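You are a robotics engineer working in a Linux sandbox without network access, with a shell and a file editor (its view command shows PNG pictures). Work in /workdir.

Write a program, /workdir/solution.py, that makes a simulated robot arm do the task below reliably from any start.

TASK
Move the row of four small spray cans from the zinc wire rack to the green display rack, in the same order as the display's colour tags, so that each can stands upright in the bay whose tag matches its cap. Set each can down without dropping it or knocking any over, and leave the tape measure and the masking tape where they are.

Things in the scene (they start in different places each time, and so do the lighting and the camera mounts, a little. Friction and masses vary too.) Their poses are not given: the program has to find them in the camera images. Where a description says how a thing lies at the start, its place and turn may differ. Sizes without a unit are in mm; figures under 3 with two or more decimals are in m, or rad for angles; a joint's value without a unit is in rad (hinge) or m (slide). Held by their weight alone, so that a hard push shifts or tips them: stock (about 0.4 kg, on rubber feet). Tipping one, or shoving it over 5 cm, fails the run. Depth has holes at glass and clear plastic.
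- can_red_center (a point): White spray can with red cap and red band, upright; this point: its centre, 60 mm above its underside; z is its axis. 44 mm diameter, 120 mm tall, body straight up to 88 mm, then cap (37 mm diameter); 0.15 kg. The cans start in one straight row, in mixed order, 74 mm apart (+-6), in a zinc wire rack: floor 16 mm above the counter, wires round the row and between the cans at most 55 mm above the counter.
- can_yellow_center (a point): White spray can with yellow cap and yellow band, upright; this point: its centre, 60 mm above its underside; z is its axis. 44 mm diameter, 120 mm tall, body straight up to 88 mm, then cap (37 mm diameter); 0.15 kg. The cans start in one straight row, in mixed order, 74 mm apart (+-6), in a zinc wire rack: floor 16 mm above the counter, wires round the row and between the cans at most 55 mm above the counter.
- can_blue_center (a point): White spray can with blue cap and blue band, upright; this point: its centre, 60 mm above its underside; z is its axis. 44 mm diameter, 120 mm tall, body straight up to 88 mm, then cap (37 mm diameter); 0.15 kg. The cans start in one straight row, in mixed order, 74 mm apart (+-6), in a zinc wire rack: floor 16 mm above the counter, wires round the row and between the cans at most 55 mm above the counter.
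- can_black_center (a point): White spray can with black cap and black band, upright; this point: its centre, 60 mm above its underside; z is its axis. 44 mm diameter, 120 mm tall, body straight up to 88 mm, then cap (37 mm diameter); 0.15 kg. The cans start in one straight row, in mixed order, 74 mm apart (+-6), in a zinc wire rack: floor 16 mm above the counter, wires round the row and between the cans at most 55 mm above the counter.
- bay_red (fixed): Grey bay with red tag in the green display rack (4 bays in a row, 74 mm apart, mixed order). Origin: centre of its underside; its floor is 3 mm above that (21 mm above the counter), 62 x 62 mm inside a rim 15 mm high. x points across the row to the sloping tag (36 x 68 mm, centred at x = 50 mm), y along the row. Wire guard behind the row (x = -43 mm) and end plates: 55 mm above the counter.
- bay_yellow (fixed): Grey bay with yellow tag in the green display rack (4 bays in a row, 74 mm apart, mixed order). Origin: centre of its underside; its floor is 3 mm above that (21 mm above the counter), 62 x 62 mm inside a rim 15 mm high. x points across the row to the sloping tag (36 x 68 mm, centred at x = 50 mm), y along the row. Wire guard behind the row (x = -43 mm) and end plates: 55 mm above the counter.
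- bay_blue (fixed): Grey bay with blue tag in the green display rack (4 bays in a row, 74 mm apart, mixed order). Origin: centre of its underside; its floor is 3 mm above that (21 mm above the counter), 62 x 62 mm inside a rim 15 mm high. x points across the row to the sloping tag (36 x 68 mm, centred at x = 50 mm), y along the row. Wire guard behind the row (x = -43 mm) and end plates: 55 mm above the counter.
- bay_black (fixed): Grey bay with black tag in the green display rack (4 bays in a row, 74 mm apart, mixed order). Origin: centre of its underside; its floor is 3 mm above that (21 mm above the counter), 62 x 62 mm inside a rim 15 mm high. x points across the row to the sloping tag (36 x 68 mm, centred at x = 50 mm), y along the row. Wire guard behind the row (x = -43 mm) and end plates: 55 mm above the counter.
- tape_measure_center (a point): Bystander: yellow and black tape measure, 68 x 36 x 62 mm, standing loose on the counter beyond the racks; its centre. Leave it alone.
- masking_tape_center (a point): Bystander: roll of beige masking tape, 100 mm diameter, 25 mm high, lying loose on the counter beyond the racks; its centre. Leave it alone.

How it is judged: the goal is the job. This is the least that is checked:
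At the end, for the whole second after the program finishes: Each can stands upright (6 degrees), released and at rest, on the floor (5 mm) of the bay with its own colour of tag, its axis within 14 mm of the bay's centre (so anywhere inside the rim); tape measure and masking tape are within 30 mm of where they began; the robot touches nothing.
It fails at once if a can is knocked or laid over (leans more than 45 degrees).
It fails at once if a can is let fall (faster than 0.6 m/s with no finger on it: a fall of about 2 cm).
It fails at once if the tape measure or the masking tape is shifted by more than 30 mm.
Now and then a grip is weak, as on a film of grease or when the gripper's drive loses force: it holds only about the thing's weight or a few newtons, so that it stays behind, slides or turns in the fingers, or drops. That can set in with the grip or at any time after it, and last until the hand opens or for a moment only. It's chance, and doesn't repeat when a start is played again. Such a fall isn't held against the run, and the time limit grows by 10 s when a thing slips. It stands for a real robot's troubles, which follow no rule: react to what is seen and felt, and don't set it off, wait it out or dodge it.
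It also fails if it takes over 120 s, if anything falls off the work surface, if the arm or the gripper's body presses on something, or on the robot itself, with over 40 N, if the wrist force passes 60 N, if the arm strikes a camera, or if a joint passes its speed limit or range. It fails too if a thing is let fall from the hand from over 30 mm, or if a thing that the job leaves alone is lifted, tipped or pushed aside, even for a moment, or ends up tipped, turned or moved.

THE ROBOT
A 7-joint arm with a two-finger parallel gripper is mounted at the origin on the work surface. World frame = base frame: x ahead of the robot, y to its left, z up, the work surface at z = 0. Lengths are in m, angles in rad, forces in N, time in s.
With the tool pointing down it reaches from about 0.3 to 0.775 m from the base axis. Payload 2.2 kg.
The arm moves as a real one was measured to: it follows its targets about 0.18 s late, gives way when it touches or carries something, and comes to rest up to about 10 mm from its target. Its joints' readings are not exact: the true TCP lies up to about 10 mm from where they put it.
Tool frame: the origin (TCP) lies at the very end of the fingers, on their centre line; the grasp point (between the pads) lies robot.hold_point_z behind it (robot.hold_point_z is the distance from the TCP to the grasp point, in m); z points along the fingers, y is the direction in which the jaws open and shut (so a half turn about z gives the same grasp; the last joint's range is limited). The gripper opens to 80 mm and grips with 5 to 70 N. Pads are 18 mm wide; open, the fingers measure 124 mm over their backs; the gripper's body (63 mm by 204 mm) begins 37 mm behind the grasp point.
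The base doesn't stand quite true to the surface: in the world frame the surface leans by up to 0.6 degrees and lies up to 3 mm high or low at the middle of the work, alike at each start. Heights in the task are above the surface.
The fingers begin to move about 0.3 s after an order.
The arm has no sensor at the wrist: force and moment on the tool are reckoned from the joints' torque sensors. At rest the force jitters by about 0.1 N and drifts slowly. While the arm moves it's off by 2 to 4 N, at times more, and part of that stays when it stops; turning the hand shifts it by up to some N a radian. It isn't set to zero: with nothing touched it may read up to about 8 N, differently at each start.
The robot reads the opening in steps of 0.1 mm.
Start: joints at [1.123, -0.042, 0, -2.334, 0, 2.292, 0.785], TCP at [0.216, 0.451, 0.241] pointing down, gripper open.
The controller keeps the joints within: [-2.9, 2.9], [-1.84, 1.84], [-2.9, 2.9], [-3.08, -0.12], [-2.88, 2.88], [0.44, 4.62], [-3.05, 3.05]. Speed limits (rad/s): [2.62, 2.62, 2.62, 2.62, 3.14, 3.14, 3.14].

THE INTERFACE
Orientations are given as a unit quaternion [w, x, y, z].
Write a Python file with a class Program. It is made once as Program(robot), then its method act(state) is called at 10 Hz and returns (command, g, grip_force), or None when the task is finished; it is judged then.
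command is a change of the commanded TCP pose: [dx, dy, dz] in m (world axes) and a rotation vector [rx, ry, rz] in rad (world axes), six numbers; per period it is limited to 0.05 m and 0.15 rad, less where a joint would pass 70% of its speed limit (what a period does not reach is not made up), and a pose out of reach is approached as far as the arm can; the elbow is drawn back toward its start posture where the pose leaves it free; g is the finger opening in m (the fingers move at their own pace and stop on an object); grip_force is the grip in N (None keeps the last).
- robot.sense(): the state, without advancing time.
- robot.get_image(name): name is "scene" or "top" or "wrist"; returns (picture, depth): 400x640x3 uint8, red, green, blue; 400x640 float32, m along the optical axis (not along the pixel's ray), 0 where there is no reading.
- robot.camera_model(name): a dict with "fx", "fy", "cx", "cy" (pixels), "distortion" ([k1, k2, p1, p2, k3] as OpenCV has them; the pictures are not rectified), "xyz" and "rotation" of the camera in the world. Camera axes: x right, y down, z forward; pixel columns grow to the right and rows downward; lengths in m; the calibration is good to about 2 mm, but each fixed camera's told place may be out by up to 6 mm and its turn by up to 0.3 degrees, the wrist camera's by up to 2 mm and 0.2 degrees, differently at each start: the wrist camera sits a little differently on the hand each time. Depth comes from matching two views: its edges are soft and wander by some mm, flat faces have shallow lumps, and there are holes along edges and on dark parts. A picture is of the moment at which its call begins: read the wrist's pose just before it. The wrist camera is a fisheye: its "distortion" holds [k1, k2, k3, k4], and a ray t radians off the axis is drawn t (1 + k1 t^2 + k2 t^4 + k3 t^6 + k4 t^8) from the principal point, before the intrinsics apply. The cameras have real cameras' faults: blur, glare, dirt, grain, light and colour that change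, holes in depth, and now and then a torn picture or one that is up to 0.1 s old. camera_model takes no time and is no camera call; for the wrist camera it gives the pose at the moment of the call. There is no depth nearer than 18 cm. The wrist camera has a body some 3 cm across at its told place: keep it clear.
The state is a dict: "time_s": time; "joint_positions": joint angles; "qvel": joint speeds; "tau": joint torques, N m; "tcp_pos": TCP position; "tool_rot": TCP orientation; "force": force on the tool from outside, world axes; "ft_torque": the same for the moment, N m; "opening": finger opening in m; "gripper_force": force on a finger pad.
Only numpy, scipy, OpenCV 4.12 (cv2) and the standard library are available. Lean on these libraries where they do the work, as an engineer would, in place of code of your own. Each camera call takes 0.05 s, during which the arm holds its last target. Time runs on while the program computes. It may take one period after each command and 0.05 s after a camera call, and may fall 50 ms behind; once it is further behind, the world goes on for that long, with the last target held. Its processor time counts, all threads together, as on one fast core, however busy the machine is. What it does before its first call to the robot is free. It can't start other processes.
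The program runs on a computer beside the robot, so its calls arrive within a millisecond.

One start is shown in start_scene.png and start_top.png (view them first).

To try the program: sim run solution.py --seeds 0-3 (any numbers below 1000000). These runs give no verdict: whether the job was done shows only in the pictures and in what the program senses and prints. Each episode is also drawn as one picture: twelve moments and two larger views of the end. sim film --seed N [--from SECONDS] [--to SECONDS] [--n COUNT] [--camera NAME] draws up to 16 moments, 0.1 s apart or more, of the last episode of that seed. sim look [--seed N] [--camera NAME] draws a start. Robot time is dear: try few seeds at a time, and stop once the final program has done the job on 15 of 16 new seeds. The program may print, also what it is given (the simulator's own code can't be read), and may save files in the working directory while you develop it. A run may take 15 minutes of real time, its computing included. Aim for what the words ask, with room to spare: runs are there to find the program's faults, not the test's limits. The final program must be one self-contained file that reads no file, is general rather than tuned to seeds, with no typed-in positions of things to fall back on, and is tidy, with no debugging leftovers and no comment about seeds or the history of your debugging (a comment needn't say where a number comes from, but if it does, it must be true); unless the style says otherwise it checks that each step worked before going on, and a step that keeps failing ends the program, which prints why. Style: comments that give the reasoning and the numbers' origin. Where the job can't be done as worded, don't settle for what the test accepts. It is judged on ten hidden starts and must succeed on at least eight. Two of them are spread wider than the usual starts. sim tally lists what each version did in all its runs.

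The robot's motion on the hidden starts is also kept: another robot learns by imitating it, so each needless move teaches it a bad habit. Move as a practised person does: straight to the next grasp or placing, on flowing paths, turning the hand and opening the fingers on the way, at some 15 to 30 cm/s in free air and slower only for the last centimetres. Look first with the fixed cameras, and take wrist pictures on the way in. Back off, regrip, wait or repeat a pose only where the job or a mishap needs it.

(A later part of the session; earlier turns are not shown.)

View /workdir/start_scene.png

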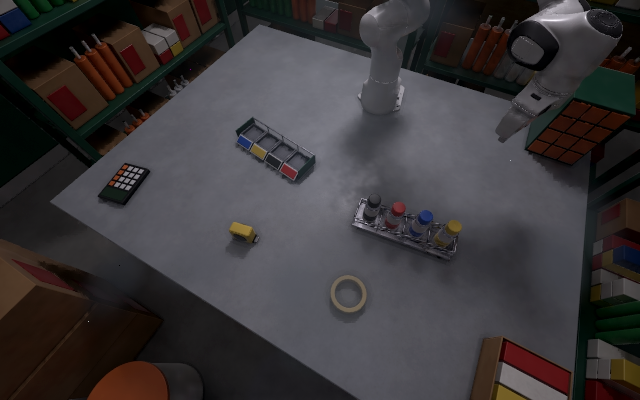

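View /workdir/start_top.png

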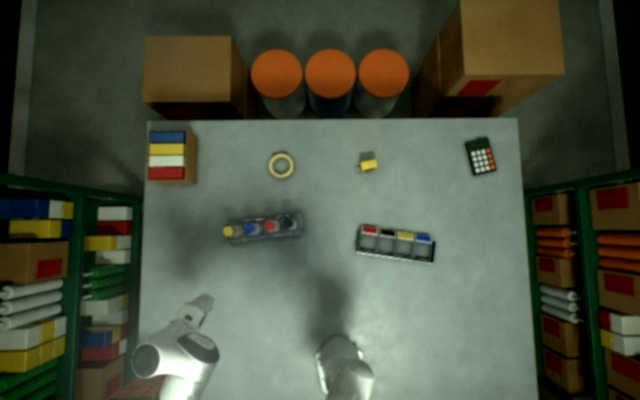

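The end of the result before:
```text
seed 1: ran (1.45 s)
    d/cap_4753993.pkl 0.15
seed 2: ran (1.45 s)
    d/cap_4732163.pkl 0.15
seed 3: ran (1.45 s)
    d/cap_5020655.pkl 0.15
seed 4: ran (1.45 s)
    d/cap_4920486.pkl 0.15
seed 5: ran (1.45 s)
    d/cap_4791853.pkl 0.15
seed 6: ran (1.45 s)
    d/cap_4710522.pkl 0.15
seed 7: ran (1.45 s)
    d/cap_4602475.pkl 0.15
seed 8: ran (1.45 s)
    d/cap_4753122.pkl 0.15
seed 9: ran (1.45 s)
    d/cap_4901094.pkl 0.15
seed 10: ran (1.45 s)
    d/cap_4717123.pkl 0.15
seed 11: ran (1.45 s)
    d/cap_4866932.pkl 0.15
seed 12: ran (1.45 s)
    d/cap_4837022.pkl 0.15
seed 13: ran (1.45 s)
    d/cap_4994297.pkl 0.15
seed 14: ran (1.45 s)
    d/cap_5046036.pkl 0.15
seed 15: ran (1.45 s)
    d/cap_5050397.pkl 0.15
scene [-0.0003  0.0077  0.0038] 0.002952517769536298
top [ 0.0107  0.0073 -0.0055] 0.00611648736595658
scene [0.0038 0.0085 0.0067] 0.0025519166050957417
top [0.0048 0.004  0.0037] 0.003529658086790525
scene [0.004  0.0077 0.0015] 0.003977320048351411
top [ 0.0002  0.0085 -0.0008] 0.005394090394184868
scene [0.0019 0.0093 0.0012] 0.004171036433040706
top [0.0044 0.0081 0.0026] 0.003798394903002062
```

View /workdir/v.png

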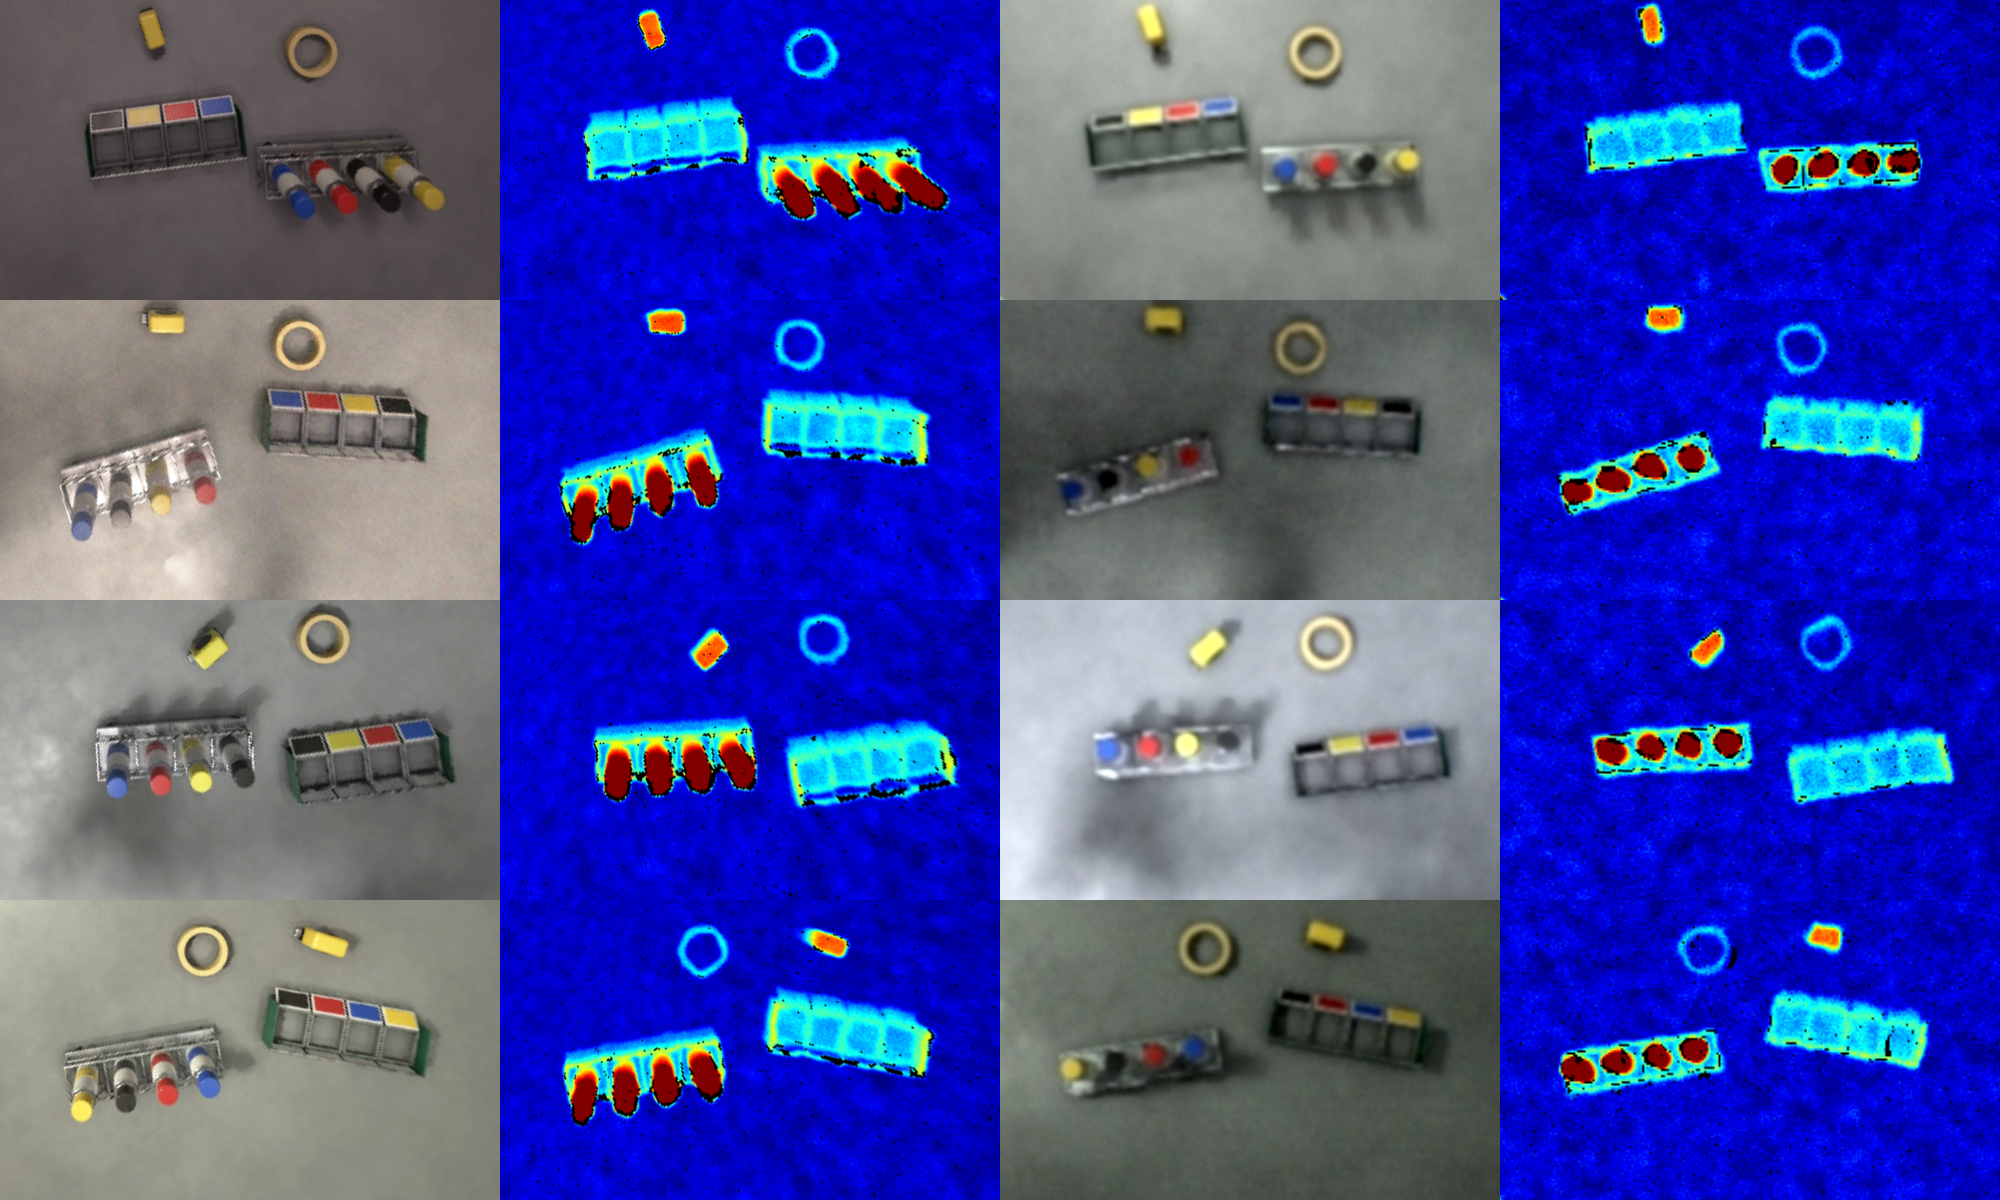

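```bash
cd /workdir; cat > p1.py <<'E'
"""Move four spray cans from the wire rack to the display bays whose tags match their caps.

The fixed cameras find both racks and read the colours. The arm's own readings may be 10 mm
out, more than the 9 mm of play a can has in a bay, so each can and each bay is measured again
with the wrist camera on the way in: that camera shares the arm's error, which then cancels.
"""
import itertools

import cv2
import numpy as np
from scipy import ndimage
from scipy.optimize import linear_sum_assignment
from scipy.spatial.transform import Rotation

cv2.setNumThreads(1)

# Sizes from the task's description (m); heights are above the counter.
COLOURS = ("red", "yellow", "blue", "black")
CAN_HEIGHT, CAN_RADIUS, CAP_RADIUS = 0.120, 0.022, 0.0185
RACK_FLOOR, BAY_FLOOR, WIRE_TOP = 0.016, 0.021, 0.055
PITCH = 0.074
BAY_Y = (np.arange(4) - 1.5) * PITCH
TAG_X = 0.050
TAG_Z = 0.030
UP = np.array([0.0, 0.0, 1.0])


class Failure(Exception):
    """A step that could not be made to work; the message says why."""


def rotation(quaternion):
    return Rotation.from_quat(np.roll(quaternion, -1))


def turn(yaw):
    c, s = np.cos(yaw), np.sin(yaw)
    return np.array([[c, -s], [s, c]])


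def at_height(xy, z):
    xy = np.asarray(xy)
    return np.concatenate([xy, np.broadcast_to(z, xy.shape[:-1])[..., None]], axis=-1)


# ---------------------------------------------------------------------------- cameras

class View:
    """One picture with its depth and the camera's pose."""

    ray_cache = {}

    def __init__(self, robot, name):
        model = robot.camera_model(name)
        self.picture, self.depth = robot.get_image(name)
        self.name = name
        self.origin = np.array(model["xyz"], float)
        self.axes = rotation(model["rotation"]).as_matrix()
        self.matrix = np.array([[model["fx"], 0, model["cx"]], [0, model["fy"], model["cy"]], [0, 0, 1]])
        self.distortion = np.array(model["distortion"], float)
        self.lens = cv2.fisheye if name == "wrist" else cv2

    def cloud(self, step=1):
        """World points of every step-th pixel that has a depth reading."""
        if (self.name, step) not in self.ray_cache:
            rows, columns = np.mgrid[:self.depth.shape[0]:step, :self.depth.shape[1]:step]
            pixels = np.dstack([columns, rows]).reshape(-1, 1, 2).astype(float)
            xy = self.lens.undistortPoints(pixels, self.matrix, self.distortion)
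            self.ray_cache[self.name, step] = at_height(xy[:, 0], 1.0)
        depth = self.depth[::step, ::step].ravel()
        seen = depth > 0
        return (self.ray_cache[self.name, step][seen] * depth[seen, None]) @ self.axes.T + self.origin

    def pixels(self, points):
        local = (points.reshape(-1, 1, 3) - self.origin) @ self.axes
        uv = self.lens.projectPoints(local, np.zeros(3), np.zeros(3), self.matrix, self.distortion)[0]
        uv[local[..., 2] < 0.01] = -10
        return uv.reshape(points.shape[:-1] + (2,))

    def colours(self, points):
        """The picture's RGB at world points; NaN outside the picture."""
        uv = self.pixels(points).reshape(1, -1, 2).astype(np.float32)
        rgb = cv2.remap(self.picture, uv, None, cv2.INTER_LINEAR).astype(float)
        rgb[((uv < 0) | (uv > np.subtract(self.depth.shape[::-1], 1))).any(-1)] = np.nan
        return rgb.reshape(points.shape)


def fit_counter(points):
    """The counter as z = a x + b y + c, fitted to the points in a narrowing band about it."""
    points = points[np.abs(points[:, 2]) < 0.03]
    if len(points) < 200:
        return None
    design = at_height(points[:, :2], 1.0)
    plane = np.array([0, 0, np.median(points[:, 2])])
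    for band in (0.012, 0.007, 0.004):
        near = np.abs(design @ plane - points[:, 2]) < band
        plane = np.linalg.lstsq(design[near], points[near, 2], rcond=None)[0]
    return plane


def likeness(rgb):
    """How much each RGB value (counter grey = 1) looks like each of COLOURS."""
    r, g, b = np.moveaxis(rgb / (rgb.max(-1, keepdims=True) + 0.15), -1, 0)
    chroma = np.maximum.reduce([r, g, b]) - np.minimum.reduce([r, g, b])
    dark = np.clip(1 - rgb.max(-1), 0, 0.5)
    return np.stack([r - np.maximum(g, b), np.minimum(r, g) - b, b - np.maximum(r, 0.7 * g), dark - chroma], -1)


# ---------------------------------------------------------------------------- fixed-camera survey

class Survey:
    """What the two fixed cameras show of the counter within the arm's reach."""

    CELL = 0.004  # about one pixel of the top camera
    CORNER = np.array([0.0, -0.84])
    SHAPE = (210, 420)

    def __init__(self, robot):
        self.views = []
        clouds = []
        for name in ("scene", "top"):
            view = View(robot, name)
            points = view.cloud()
            reach = np.hypot(points[:, 0], points[:, 1])
            points = points[(points[:, 0] > 0) & (reach > 0.2) & (reach < 0.835)]
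            plane = fit_counter(points[::12])
            if plane is None:
                continue
            heights = points[:, 2] - at_height(points[:, :2], 1.0) @ plane
            # The counter is grey, so it serves as the white balance.
            grey = np.nanmedian(view.colours(points[np.abs(heights) < 0.004][::60]), axis=0)
            self.views.append((view, plane, np.maximum(grey, 1)))
            clouds.append(at_height(points[:, :2], heights))
        self.points = np.vstack(clouds) if clouds else np.zeros((0, 3))

    def occupied(self, low, high):
        """Map of the cells that hold a surface between two heights."""
        chosen = self.points[(self.points[:, 2] > low) & (self.points[:, 2] < high)]
        cells = ((chosen[:, :2] - self.CORNER) / self.CELL).astype(int)
        grid = np.zeros(self.SHAPE, np.uint8)
        grid[cells[:, 0], cells[:, 1]] = 1
        return cv2.morphologyEx(grid, cv2.MORPH_CLOSE, np.ones((3, 3), np.uint8))

    def place_of(self, cell):
        return self.CORNER + (np.asarray(cell) + 0.5) * self.CELL

    def likeness_at(self, places, height):
        """Likeness to each colour of a 12 mm patch at each place, averaged over the cameras."""
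        patch = np.mgrid[-2:3, -2:3].reshape(2, -1).T * 0.003
        xy = np.asarray(places)[:, None] + patch
        scores = []
        for view, plane, grey in self.views:
            rgb = view.colours(at_height(xy, at_height(xy, 1.0) @ plane + height))
            scores.append(np.nan_to_num(likeness(np.median(rgb, axis=1) / grey)))
        return np.mean(scores, axis=0)

    def name_colours(self, places, height):
        """Each colour occurs once: the index of its place for each, and the four likenesses."""
        scores = self.likeness_at(places, height).T
        colour, place = linear_sum_assignment(-scores)
        return place, scores[colour, place]

    def caps(self):
        """Centres of all free-standing things with the size and height of a standing can's cap."""
        labels, _ = ndimage.label(self.occupied(0.110, 0.160))
        found = []
        for index, box in enumerate(ndimage.find_objects(labels), 1):
            cells = np.argwhere(labels[box] == index) + [box[0].start, box[1].start]
            if len(cells) >= 15 and np.ptp(cells, axis=0).max() * self.CELL < 0.065:
                found.append(self.place_of(cells.mean(0)))
        return np.reshape(found, (-1, 2))

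    def can_row(self):
        """The cans' places by colour and the row's direction, or None."""
        caps = self.caps()
        best, best_score = None, 0
        for first, second in itertools.permutations(caps, 2):
            if abs(np.linalg.norm(second - first) - PITCH) > 0.018:
                continue
            # Follow the row from its end; one cap may be missing, as depth fails on black.
            row, missing = [first, second], 0
            for count in (1, 2):
                along = (row[count] - first) / np.linalg.norm(row[count] - first)
                expected = row[count] + PITCH * along
                misses = np.linalg.norm(caps - expected, axis=1)
                missing += misses.min() >= 0.022
                row.append(caps[misses.argmin()] if misses.min() < 0.022 else expected)
            order, scores = self.name_colours(row, RACK_FLOOR + CAN_HEIGHT)
            score = scores.sum() - 0.5 * missing
            if missing < 2 and scores[:3].min() > 0.08 and score > best_score:
                dx, dy = row[3] - row[0]
                best, best_score = (dict(zip(COLOURS, np.array(row)[order])), np.arctan2(dy, dx)), score
        return best

    def display(self, cans):
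        """The display's centre, its yaw (x toward the tags) and each colour's bay number, or None."""
        low = self.occupied(0.012, 0.060).astype(np.float32)
        for can in cans:
            row, column = ((can - self.CORNER) / self.CELL).astype(int)
            cv2.circle(low, (int(column), int(row)), round(0.05 / self.CELL), 0, -1)
        # From guard to tag edge the display covers x = -45..65 mm, and four bays with the end
        # plates 310 mm. Match that rectangle, with bare counter round it, first coarsely.
        cell, yaw = self.match_outline(low[::2, ::2], 2 * self.CELL, np.radians(np.arange(0, 180, 9)))
        window = np.pad(low, 56)[2 * cell[0]:2 * cell[0] + 113, 2 * cell[1]:2 * cell[1] + 113]
        shift, yaw = self.match_outline(window, self.CELL, yaw + np.radians(np.arange(-7, 7.5)))
        middle = self.place_of(2 * cell + shift - 56)
        options = []
        for facing in (yaw, yaw - np.pi):
            centre = middle - turn(facing) @ [0.010, 0]
            tags = centre + np.c_[np.full(4, TAG_X), BAY_Y] @ turn(facing).T
            order, scores = self.name_colours(tags, TAG_Z)
            options.append((scores[:3].min(), (centre, facing, dict(zip(COLOURS, order)))))
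        score, best = max(options, key=lambda option: option[0])
        return best if score > 0.08 else None

    @staticmethod
    def match_outline(grid, cell, yaws):
        half = round(0.19 / cell)
        xy = np.moveaxis(np.mgrid[-half:half + 1, -half:half + 1], 0, -1) * cell
        results = []
        for yaw in yaws:
            outside = (np.abs(xy @ turn(yaw)) - [0.055, 0.155]).max(-1)
            template = np.clip(-2 * outside / cell, -1, 1) * (outside < 0.02)
            score = cv2.filter2D(grid, -1, template.astype(np.float32), borderType=cv2.BORDER_CONSTANT)
            results.append((score.max(), np.array(np.unravel_index(score.argmax(), score.shape)), yaw))
        return max(results, key=lambda result: result[0])[1:]
E
cat > t1.py <<'E'
from p1 import *
import pickle,glob,time
class R:
    def __init__(s,D): s.D=D
    def camera_model(s,n): return s.D[n][0]
    def get_image(s,n): return s.D[n][1:]
if __name__=='__main__':
  o=[]
  for f in sorted(glob.glob('d/cap*')):
    r=R(pickle.load(open(f,'rb')));t=time.process_time();S=Survey(r);t1=time.process_time();cans,a=S.can_row();c,y,b=S.display(cans.values());t2=time.process_time()
    print(round(t1-t,2),round(t2-t1,2),len(S.caps()),np.mean(list(cans.values()),0).round(3),round(np.degrees(a)%180),c.round(3),round(np.degrees(y)),S.name_colours(list(cans.values()),.136)[1].round(2),S.name_colours(c+np.c_[np.full(4,TAG_X),BAY_Y]@turn(y).T,TAG_Z)[1].round(2))
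    v,p,_=S.views[0];im=cv2.resize(v.picture[...,::-1],None,fx=1.5,fy=1.5)
    for k in COLOURS:
        for P in (np.r_[cans[k],.136],np.r_[c+turn(y)@[0,BAY_Y[b[k]]],.03]):
            P[2]+=p@[P[0],P[1],1]
            u=(v.pixels(P)*1.5).astype(int);cv2.circle(im,tuple(u),2,(0,255,0),-1);cv2.putText(im,k[:3],tuple(u+[4,-8]),0,.4,(255,255,255))
    o.append(im[130:480,260:760])
  cv2.imwrite('v.png',np.vstack([np.hstack(o[i:i+4]) for i in range(0,16,4)]))
E
OPENBLAS_NUM_THREADS=1 python3 t1.py
```

View /workdir/v.png

```text
0.08 0.05 4 [ 0.515 -0.175] 94 [0.572 0.173] 7 [0.7  0.52 0.62 0.41] [0.48 0.35 0.45 0.16]
0.03 0.05 4 [0.503 0.221] 106 [ 0.592 -0.181] -4 [0.58 0.37 0.51 0.24] [0.68 0.47 0.57 0.47]
0.03 0.06 4 [0.554 0.152] 94 [ 0.52  -0.235] 8 [0.57 0.43 0.51 0.46] [0.63 0.5  0.56 0.46]
0.03 0.05 4 [0.521 0.214] 101 [ 0.584 -0.192] -11 [0.65 0.41 0.63 0.44] [0.7  0.45 0.64 0.38]
0.02 0.05 4 [0.474 0.232] 96 [ 0.448 -0.182] 0 [0.71 0.54 0.68 0.48] [0.71 0.51 0.6  0.47]
Traceback (most recent call last):
  File "/workdir/t1.py", line 10, in <module>
    r=R(pickle.load(open(f,'rb')));t=time.process_time();S=Survey(r);t1=time.process_time();cans,a=S.can_row();c,y,b=S.display(cans.values());t2=time.process_time()
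                                                                                            ^^^^^^
TypeError: cannot unpack non-iterable NoneType object
```

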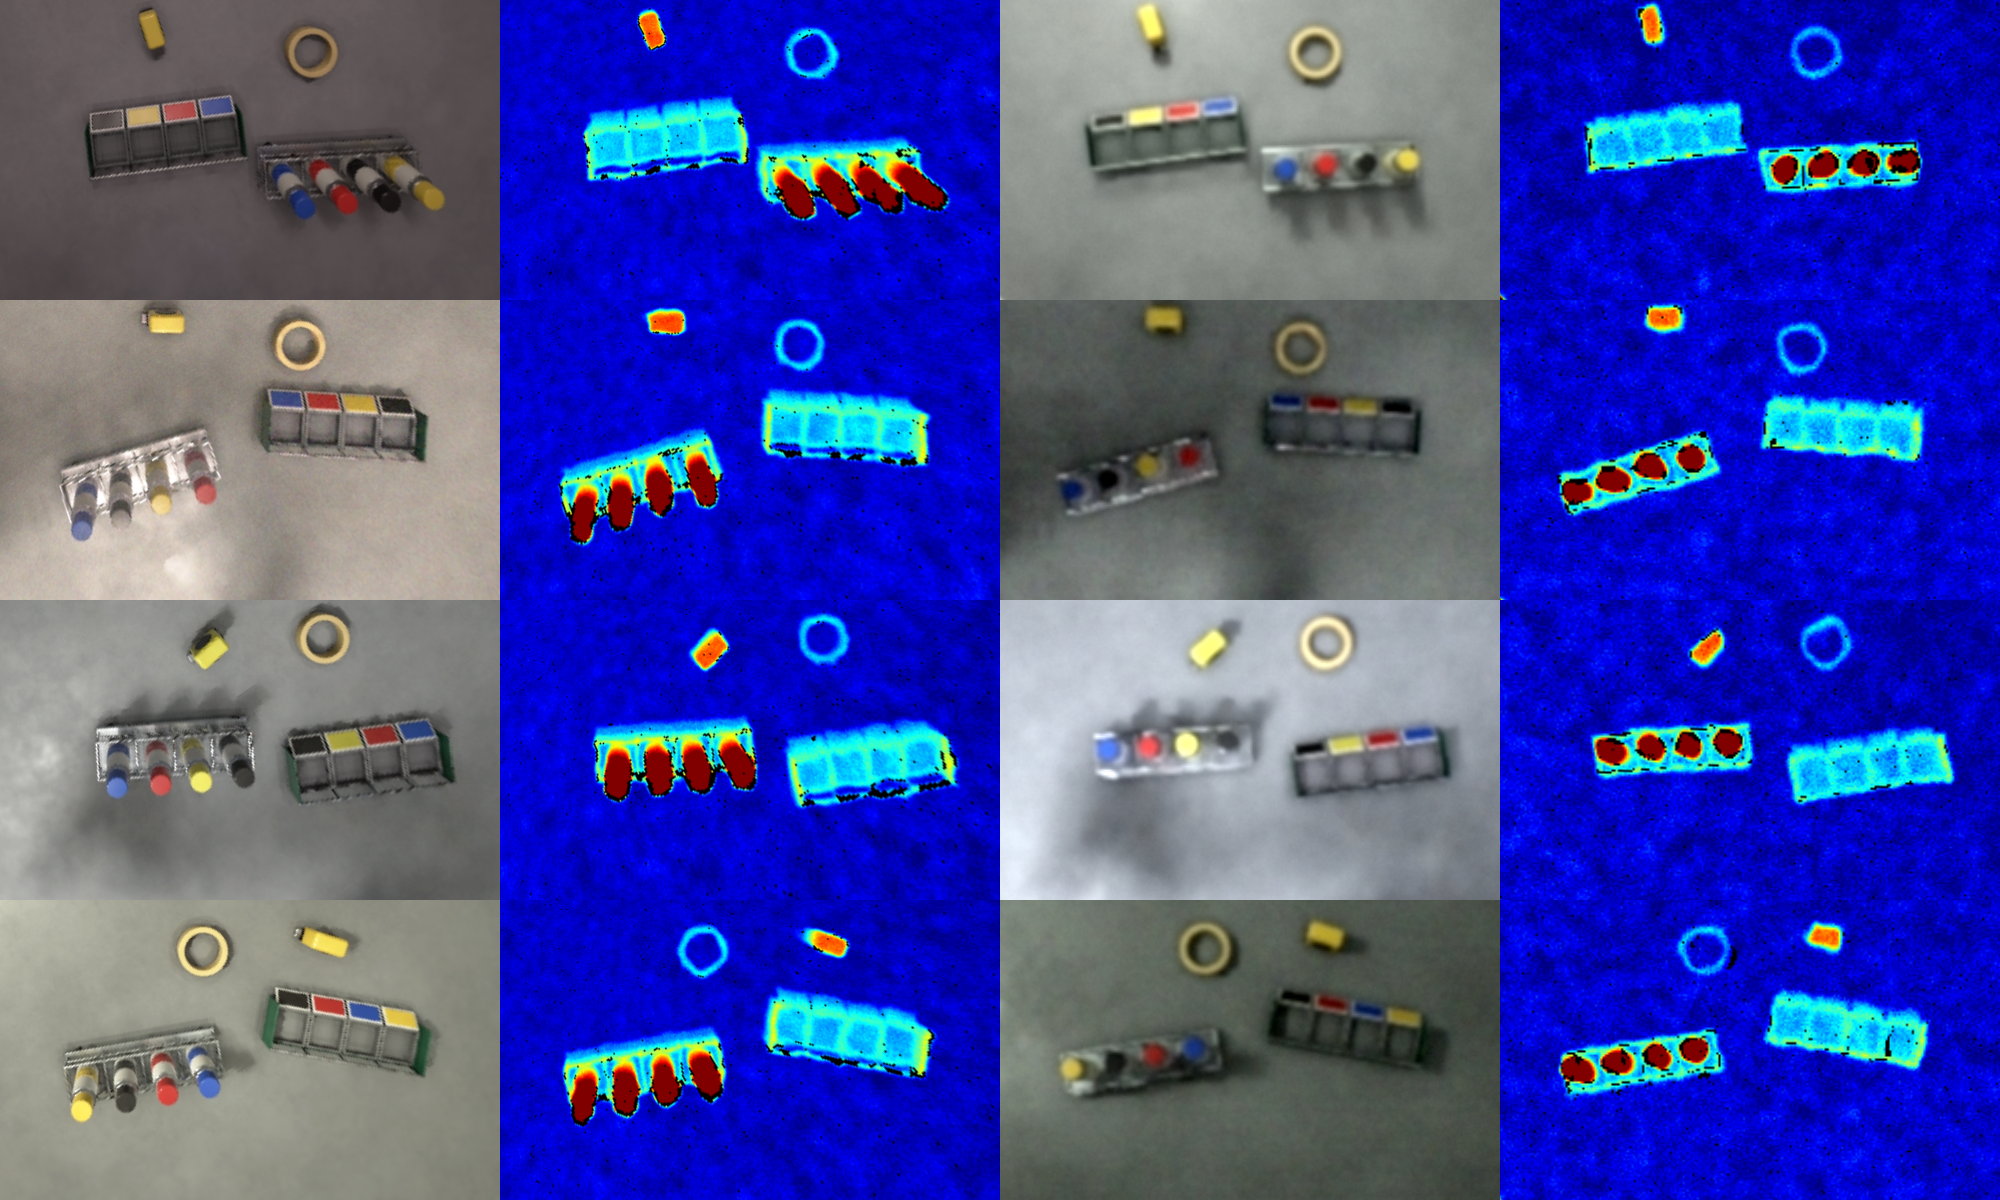

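```bash
cd /workdir; python3 -c "
from t1 import *
o=[]
for f in sorted(glob.glob('d/cap*')):
    S=Survey(R(pickle.load(open(f,'rb'))));print(f,len(S.caps()),[p.round(3) for _,p,_ in S.views])
    o.append(cv2.resize(S.occupied(.11,.16)[80:180,100:320]*255,None,fx=2,fy=2,interpolation=0))
cv2.imwrite('v.png',np.vstack([np.hstack(o[i:i+4]) for i in range(0,16,4)]))
"
```

View /workdir/v.png

```text
d/cap_4602475.pkl 4 [array([-0.001,  0.009,  0.004]), array([ 0.006,  0.007, -0.01 ])]
d/cap_4710522.pkl 4 [array([0.004, 0.009, 0.005]), array([0.004, 0.005, 0.001])]
d/cap_4717123.pkl 4 [array([ 0.003,  0.01 , -0.001]), array([-0.002,  0.012, -0.001])]
d/cap_4732163.pkl 4 [array([ 0.   ,  0.011, -0.   ]), array([0.002, 0.009, 0.001])]
d/cap_4753122.pkl 4 [array([ 0.006,  0.003, -0.002]), array([ 0.001,  0.006, -0.   ])]
d/cap_4753993.pkl 2 [array([ 0.004,  0.01 , -0.006]), array([ 0.002,  0.012, -0.007])]
d/cap_4760091.pkl 4 [array([0.   , 0.012, 0.   ]), array([-0.001,  0.007,  0.006])]
d/cap_4791853.pkl 4 [array([0.   , 0.005, 0.006]), array([0.002, 0.008, 0.   ])]
d/cap_4837022.pkl 4 [array([ 0.006,  0.006, -0.006]), array([ 0.004,  0.01 , -0.004])]
d/cap_4866932.pkl 4 [array([-0.001,  0.006,  0.003]), array([-0.001,  0.008,  0.004])]
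d/cap_4901094.pkl 4 [array([0.002, 0.011, 0.   ]), array([0.003, 0.006, 0.004])]
d/cap_4920486.pkl 4 [array([-0.002,  0.007,  0.009]), array([ 0.001,  0.009, -0.006])]
d/cap_4994297.pkl 4 [array([0.003, 0.005, 0.002]), array([0.007, 0.01 , 0.002])]
d/cap_5020655.pkl 4 [array([0.002, 0.006, 0.003]), array([0.   , 0.003, 0.007])]
d/cap_5046036.pkl 4 [array([ 0.003,  0.014, -0.004]), array([0.001, 0.007, 0.002])]
d/cap_5050397.pkl 4 [array([ 0.001,  0.011, -0.004]), array([-0.001,  0.009, -0.008])]
```

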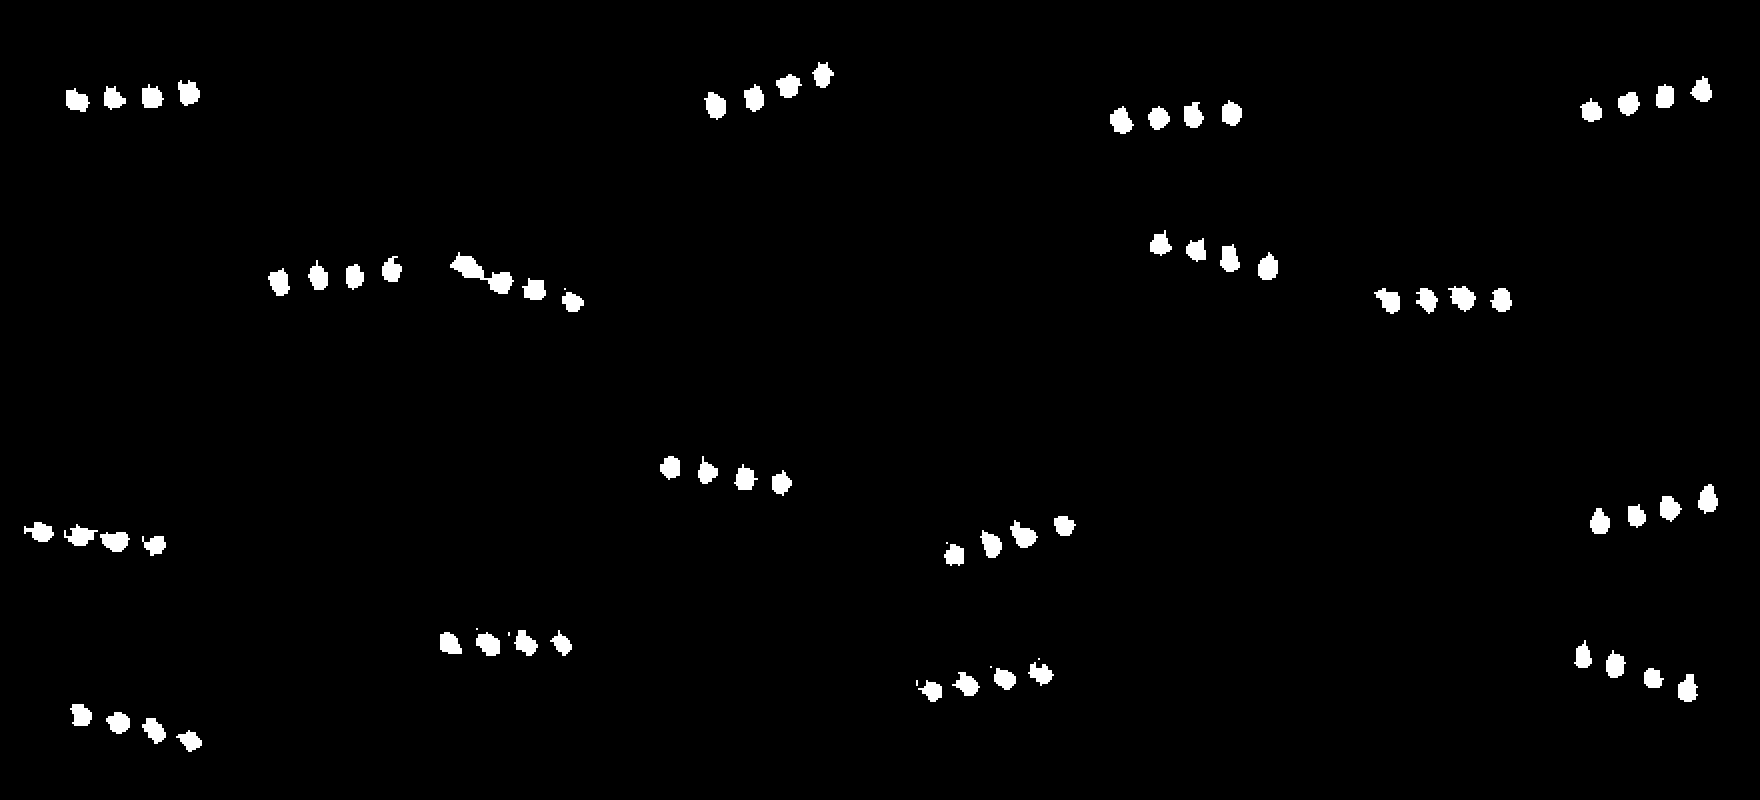

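```bash
cd /workdir; python3 - <<'E'
s=open('p1.py').read()
s=s.replace("""        labels, _ = ndimage.label(self.occupied(0.110, 0.160))
""","""        # The opening cuts the trails that soft depth edges leave between neighbouring caps.
        labels, _ = ndimage.label(ndimage.binary_opening(self.occupied(0.112, 0.160), np.ones((4, 4))))
""")
open('p1.py','w').write(s)
E
OPENBLAS_NUM_THREADS=1 python3 t1.py
cat p1.py > hover.py; cat >> hover.py <<'E'
import pickle
class Program:
    def __init__(s,r):
        s.r=r; s.g=s.run(); s.log=[]; s.im=[]
    def act(s,st):
        s.st=st
        c=next(s.g,None)
        if c is None: pickle.dump((s.log,s.im,s.info),open('d/hover_%d.pkl'%int(s.r.camera_model('top')['xyz'][0]*1e7),'wb'))
        return c
    def snap(s,tag):
        st=s.r.sense();m=s.r.camera_model('wrist');s.im.append((tag,st,{'wrist':(m,)+tuple(s.r.get_image('wrist'))}))
    def go(s,p,yaw,v=.2,hold=8,snap=False):
        p0,y0=s.p.copy(),s.y;n=max(5,int(np.linalg.norm(p-p0)/v*15))
        for i in range(1,n+hold+1):
            u=min(1,i/n);u=u*u*(3-2*u);q=p0+u*(p-p0);y=y0+u*(yaw-y0)
            if snap and i%2 and i<n: s.snap('m')
            d=np.r_[q-s.p,0,0,y-s.y];s.p,s.y=q,y;s.log.append((s.st,q,y,s.r.sense()['time_s']))
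            yield d,.08,None
        s.snap('s')
    def run(s):
        S=Survey(s.r);cans,a=S.can_row();c,y,b=S.display(cans.values());s.info=cans,a,c,y,b
        s.p=s.st['tcp_pos'].copy();M=rotation(s.st['tool_rot']).as_matrix();s.y=np.arctan2(M[1,0],M[0,0])
        a%=np.pi
        yield from s.go(np.r_[cans['black'],.22],a)
        yield from s.go(np.r_[cans['black'],.16],a,snap=True)
        yield from s.go(np.r_[cans['black'],.115],a)
        yield from s.go(np.r_[cans['black'],.18],a)
        yield from s.go(np.r_[cans['red'],.18],a,snap=True)
        B=[c+turn(y)@[0,k] for k in BAY_Y]
        yield from s.go(np.r_[B[3],.26],y+np.pi/2,snap=True)
        yield from s.go(np.r_[B[3],.16],y+np.pi/2)
        yield from s.go(np.r_[B[0],.2],y+np.pi/2,snap=True)
        yield from s.go(np.r_[B[0],.12],y+np.pi/2,v=.05)
E
sim run hover.py --seeds 0-1
python3 -c "
from t1 import *
np.set_printoptions(suppress=True,linewidth=200)
o=[]
for f in sorted(glob.glob('d/hover*')):
    log,im,info=pickle.load(open(f,'rb'))
    o+=[i[2]['wrist'][1][...,::-1] for i in im if i[0]=='s']
for st,q,y,t in log:
    e=(rotation(st['tool_rot'])*(Rotation.from_euler('z',y)*Rotation.from_euler('x',np.pi)).inv()).as_rotvec()
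    print('%.2f %.2f'%(st['time_s'],t),(q*1e3).round(),((st['tcp_pos']-q)*1e3).round(1),np.degrees(e).round(1),st['force'].round(1))
cv2.imwrite('v2.png',np.vstack([np.hstack(o[i:i+3]) for i in range(0,18,3)]))
"
```

View /workdir/v.png

View /workdir/v2.png

```text
0.1 0.06 4 [ 0.516 -0.175] 94 [0.572 0.173] 7 [0.7  0.51 0.62 0.41] [0.48 0.35 0.45 0.16]
0.04 0.06 4 [0.504 0.221] 107 [ 0.592 -0.181] -4 [0.59 0.37 0.5  0.23] [0.68 0.47 0.57 0.47]
0.03 0.06 4 [0.555 0.153] 94 [ 0.52  -0.235] 8 [0.57 0.42 0.51 0.46] [0.63 0.5  0.56 0.46]
0.03 0.06 4 [0.521 0.214] 100 [ 0.584 -0.192] -11 [0.64 0.41 0.63 0.44] [0.7  0.45 0.64 0.38]
0.03 0.06 4 [0.474 0.232] 96 [ 0.448 -0.182] 0 [0.7  0.54 0.68 0.47] [0.71 0.51 0.6  0.47]
0.03 0.06 4 [ 0.491 -0.282] 71 [0.552 0.303] -8 [0.65 0.53 0.58 0.36] [0.14 0.5  0.36 0.39]
0.03 0.06 4 [0.431 0.227] 78 [ 0.58  -0.267] 5 [0.61 0.35 0.54 0.26] [0.58 0.43 0.55 0.43]
0.03 0.06 4 [ 0.52  -0.189] 90 [0.488 0.284] -10 [0.62 0.43 0.57 0.39] [0.6  0.41 0.56 0.34]
0.03 0.06 4 [ 0.598 -0.242] 83 [0.54  0.276] -9 [0.48 0.35 0.5  0.43] [0.6  0.4  0.54 0.38]
0.03 0.05 4 [0.471 0.132] 82 [ 0.404 -0.308] -10 [0.24 0.33 0.4  0.04] [0.35 0.29 0.4  0.3 ]
0.03 0.06 4 [ 0.601 -0.183] 105 [0.584 0.249] 8 [0.52 0.35 0.52 0.47] [0.51 0.21 0.49 0.48]
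0.03 0.06 4 [0.545 0.227] 102 [ 0.616 -0.261] -8 [0.65 0.41 0.5  0.3 ] [0.65 0.43 0.57 0.4 ]
0.02 0.06 4 [ 0.575 -0.167] 77 [0.628 0.176] -12 [0.64 0.43 0.57 0.42] [0.56 0.38 0.52 0.43]
0.02 0.06 4 [ 0.408 -0.307] 90 [0.54  0.223] -7 [0.67 0.44 0.56 0.42] [0.6  0.41 0.51 0.38]
seed 0: stopped at 21.55 s: the program stopped with an error, or used up its computing time (21.55 s, 0.1 s of it while the program computed)
  peaks (forces smoothed over 0.04 s; joint_speed as a share of its limit): {'wrist_N': 1.27, 'joint_speed': 0.18}
  printed:
    Traceback (most recent call last):
      File "/workdir/hover.py", line 235, in act
        if c is None: pickle.dump((s.log,s.im,s.info),open('d/hover_%d.pkl'%int(s.r.camera_model('top')['xyz'][0]*1e7),'wb'))
                      ~~~~~~~~~~~^^^^^^^^^^^^^^^^^^^^^^^^^^^^^^^^^^^^^^^^^^^^^^^^^^^^^^^^^^^^^^^^^^^^^^^^^^^^^^^^^^^^^^^^^^^^
    OSError: [Errno 27] File too large
seed 1: stopped at 27.61 s: the program stopped with an error, or used up its computing time (27.61 s, 0.11 s of it while the program computed)
  peaks (forces smoothed over 0.04 s; joint_speed as a share of its limit): {'wrist_N': 1.31, 'joint_speed': 0.18}
  printed:
    Traceback (most recent call last):
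      File "/workdir/hover.py", line 235, in act
        if c is None: pickle.dump((s.log,s.im,s.info),open('d/hover_%d.pkl'%int(s.r.camera_model('top')['xyz'][0]*1e7),'wb'))
                      ~~~~~~~~~~~^^^^^^^^^^^^^^^^^^^^^^^^^^^^^^^^^^^^^^^^^^^^^^^^^^^^^^^^^^^^^^^^^^^^^^^^^^^^^^^^^^^^^^^^^^^^
    OSError: [Errno 27] File too large
seed 0 drawn, picture: /workdir/pics/film_18_0.png
seed 1 drawn, picture: /workdir/pics/film_18_1.png
2 run
Traceback (most recent call last):
  File "/workdir/t1.py", line 10, in <module>
    r=R(pickle.load(open(f,'rb')));t=time.process_time();S=Survey(r);t1=time.process_time();cans,a=S.can_row();c,y,b=S.display(cans.values());t2=time.process_time()
                                                                                                               ^^^^^
TypeError: cannot unpack non-iterable NoneType object
Traceback (most recent call last):
  File "<string>", line 6, in <module>
    log,im,info=pickle.load(open(f,'rb'))
                ~~~~~~~~~~~^^^^^^^^^^^^^^
_pickle.UnpicklingError: pickle data was truncated
```

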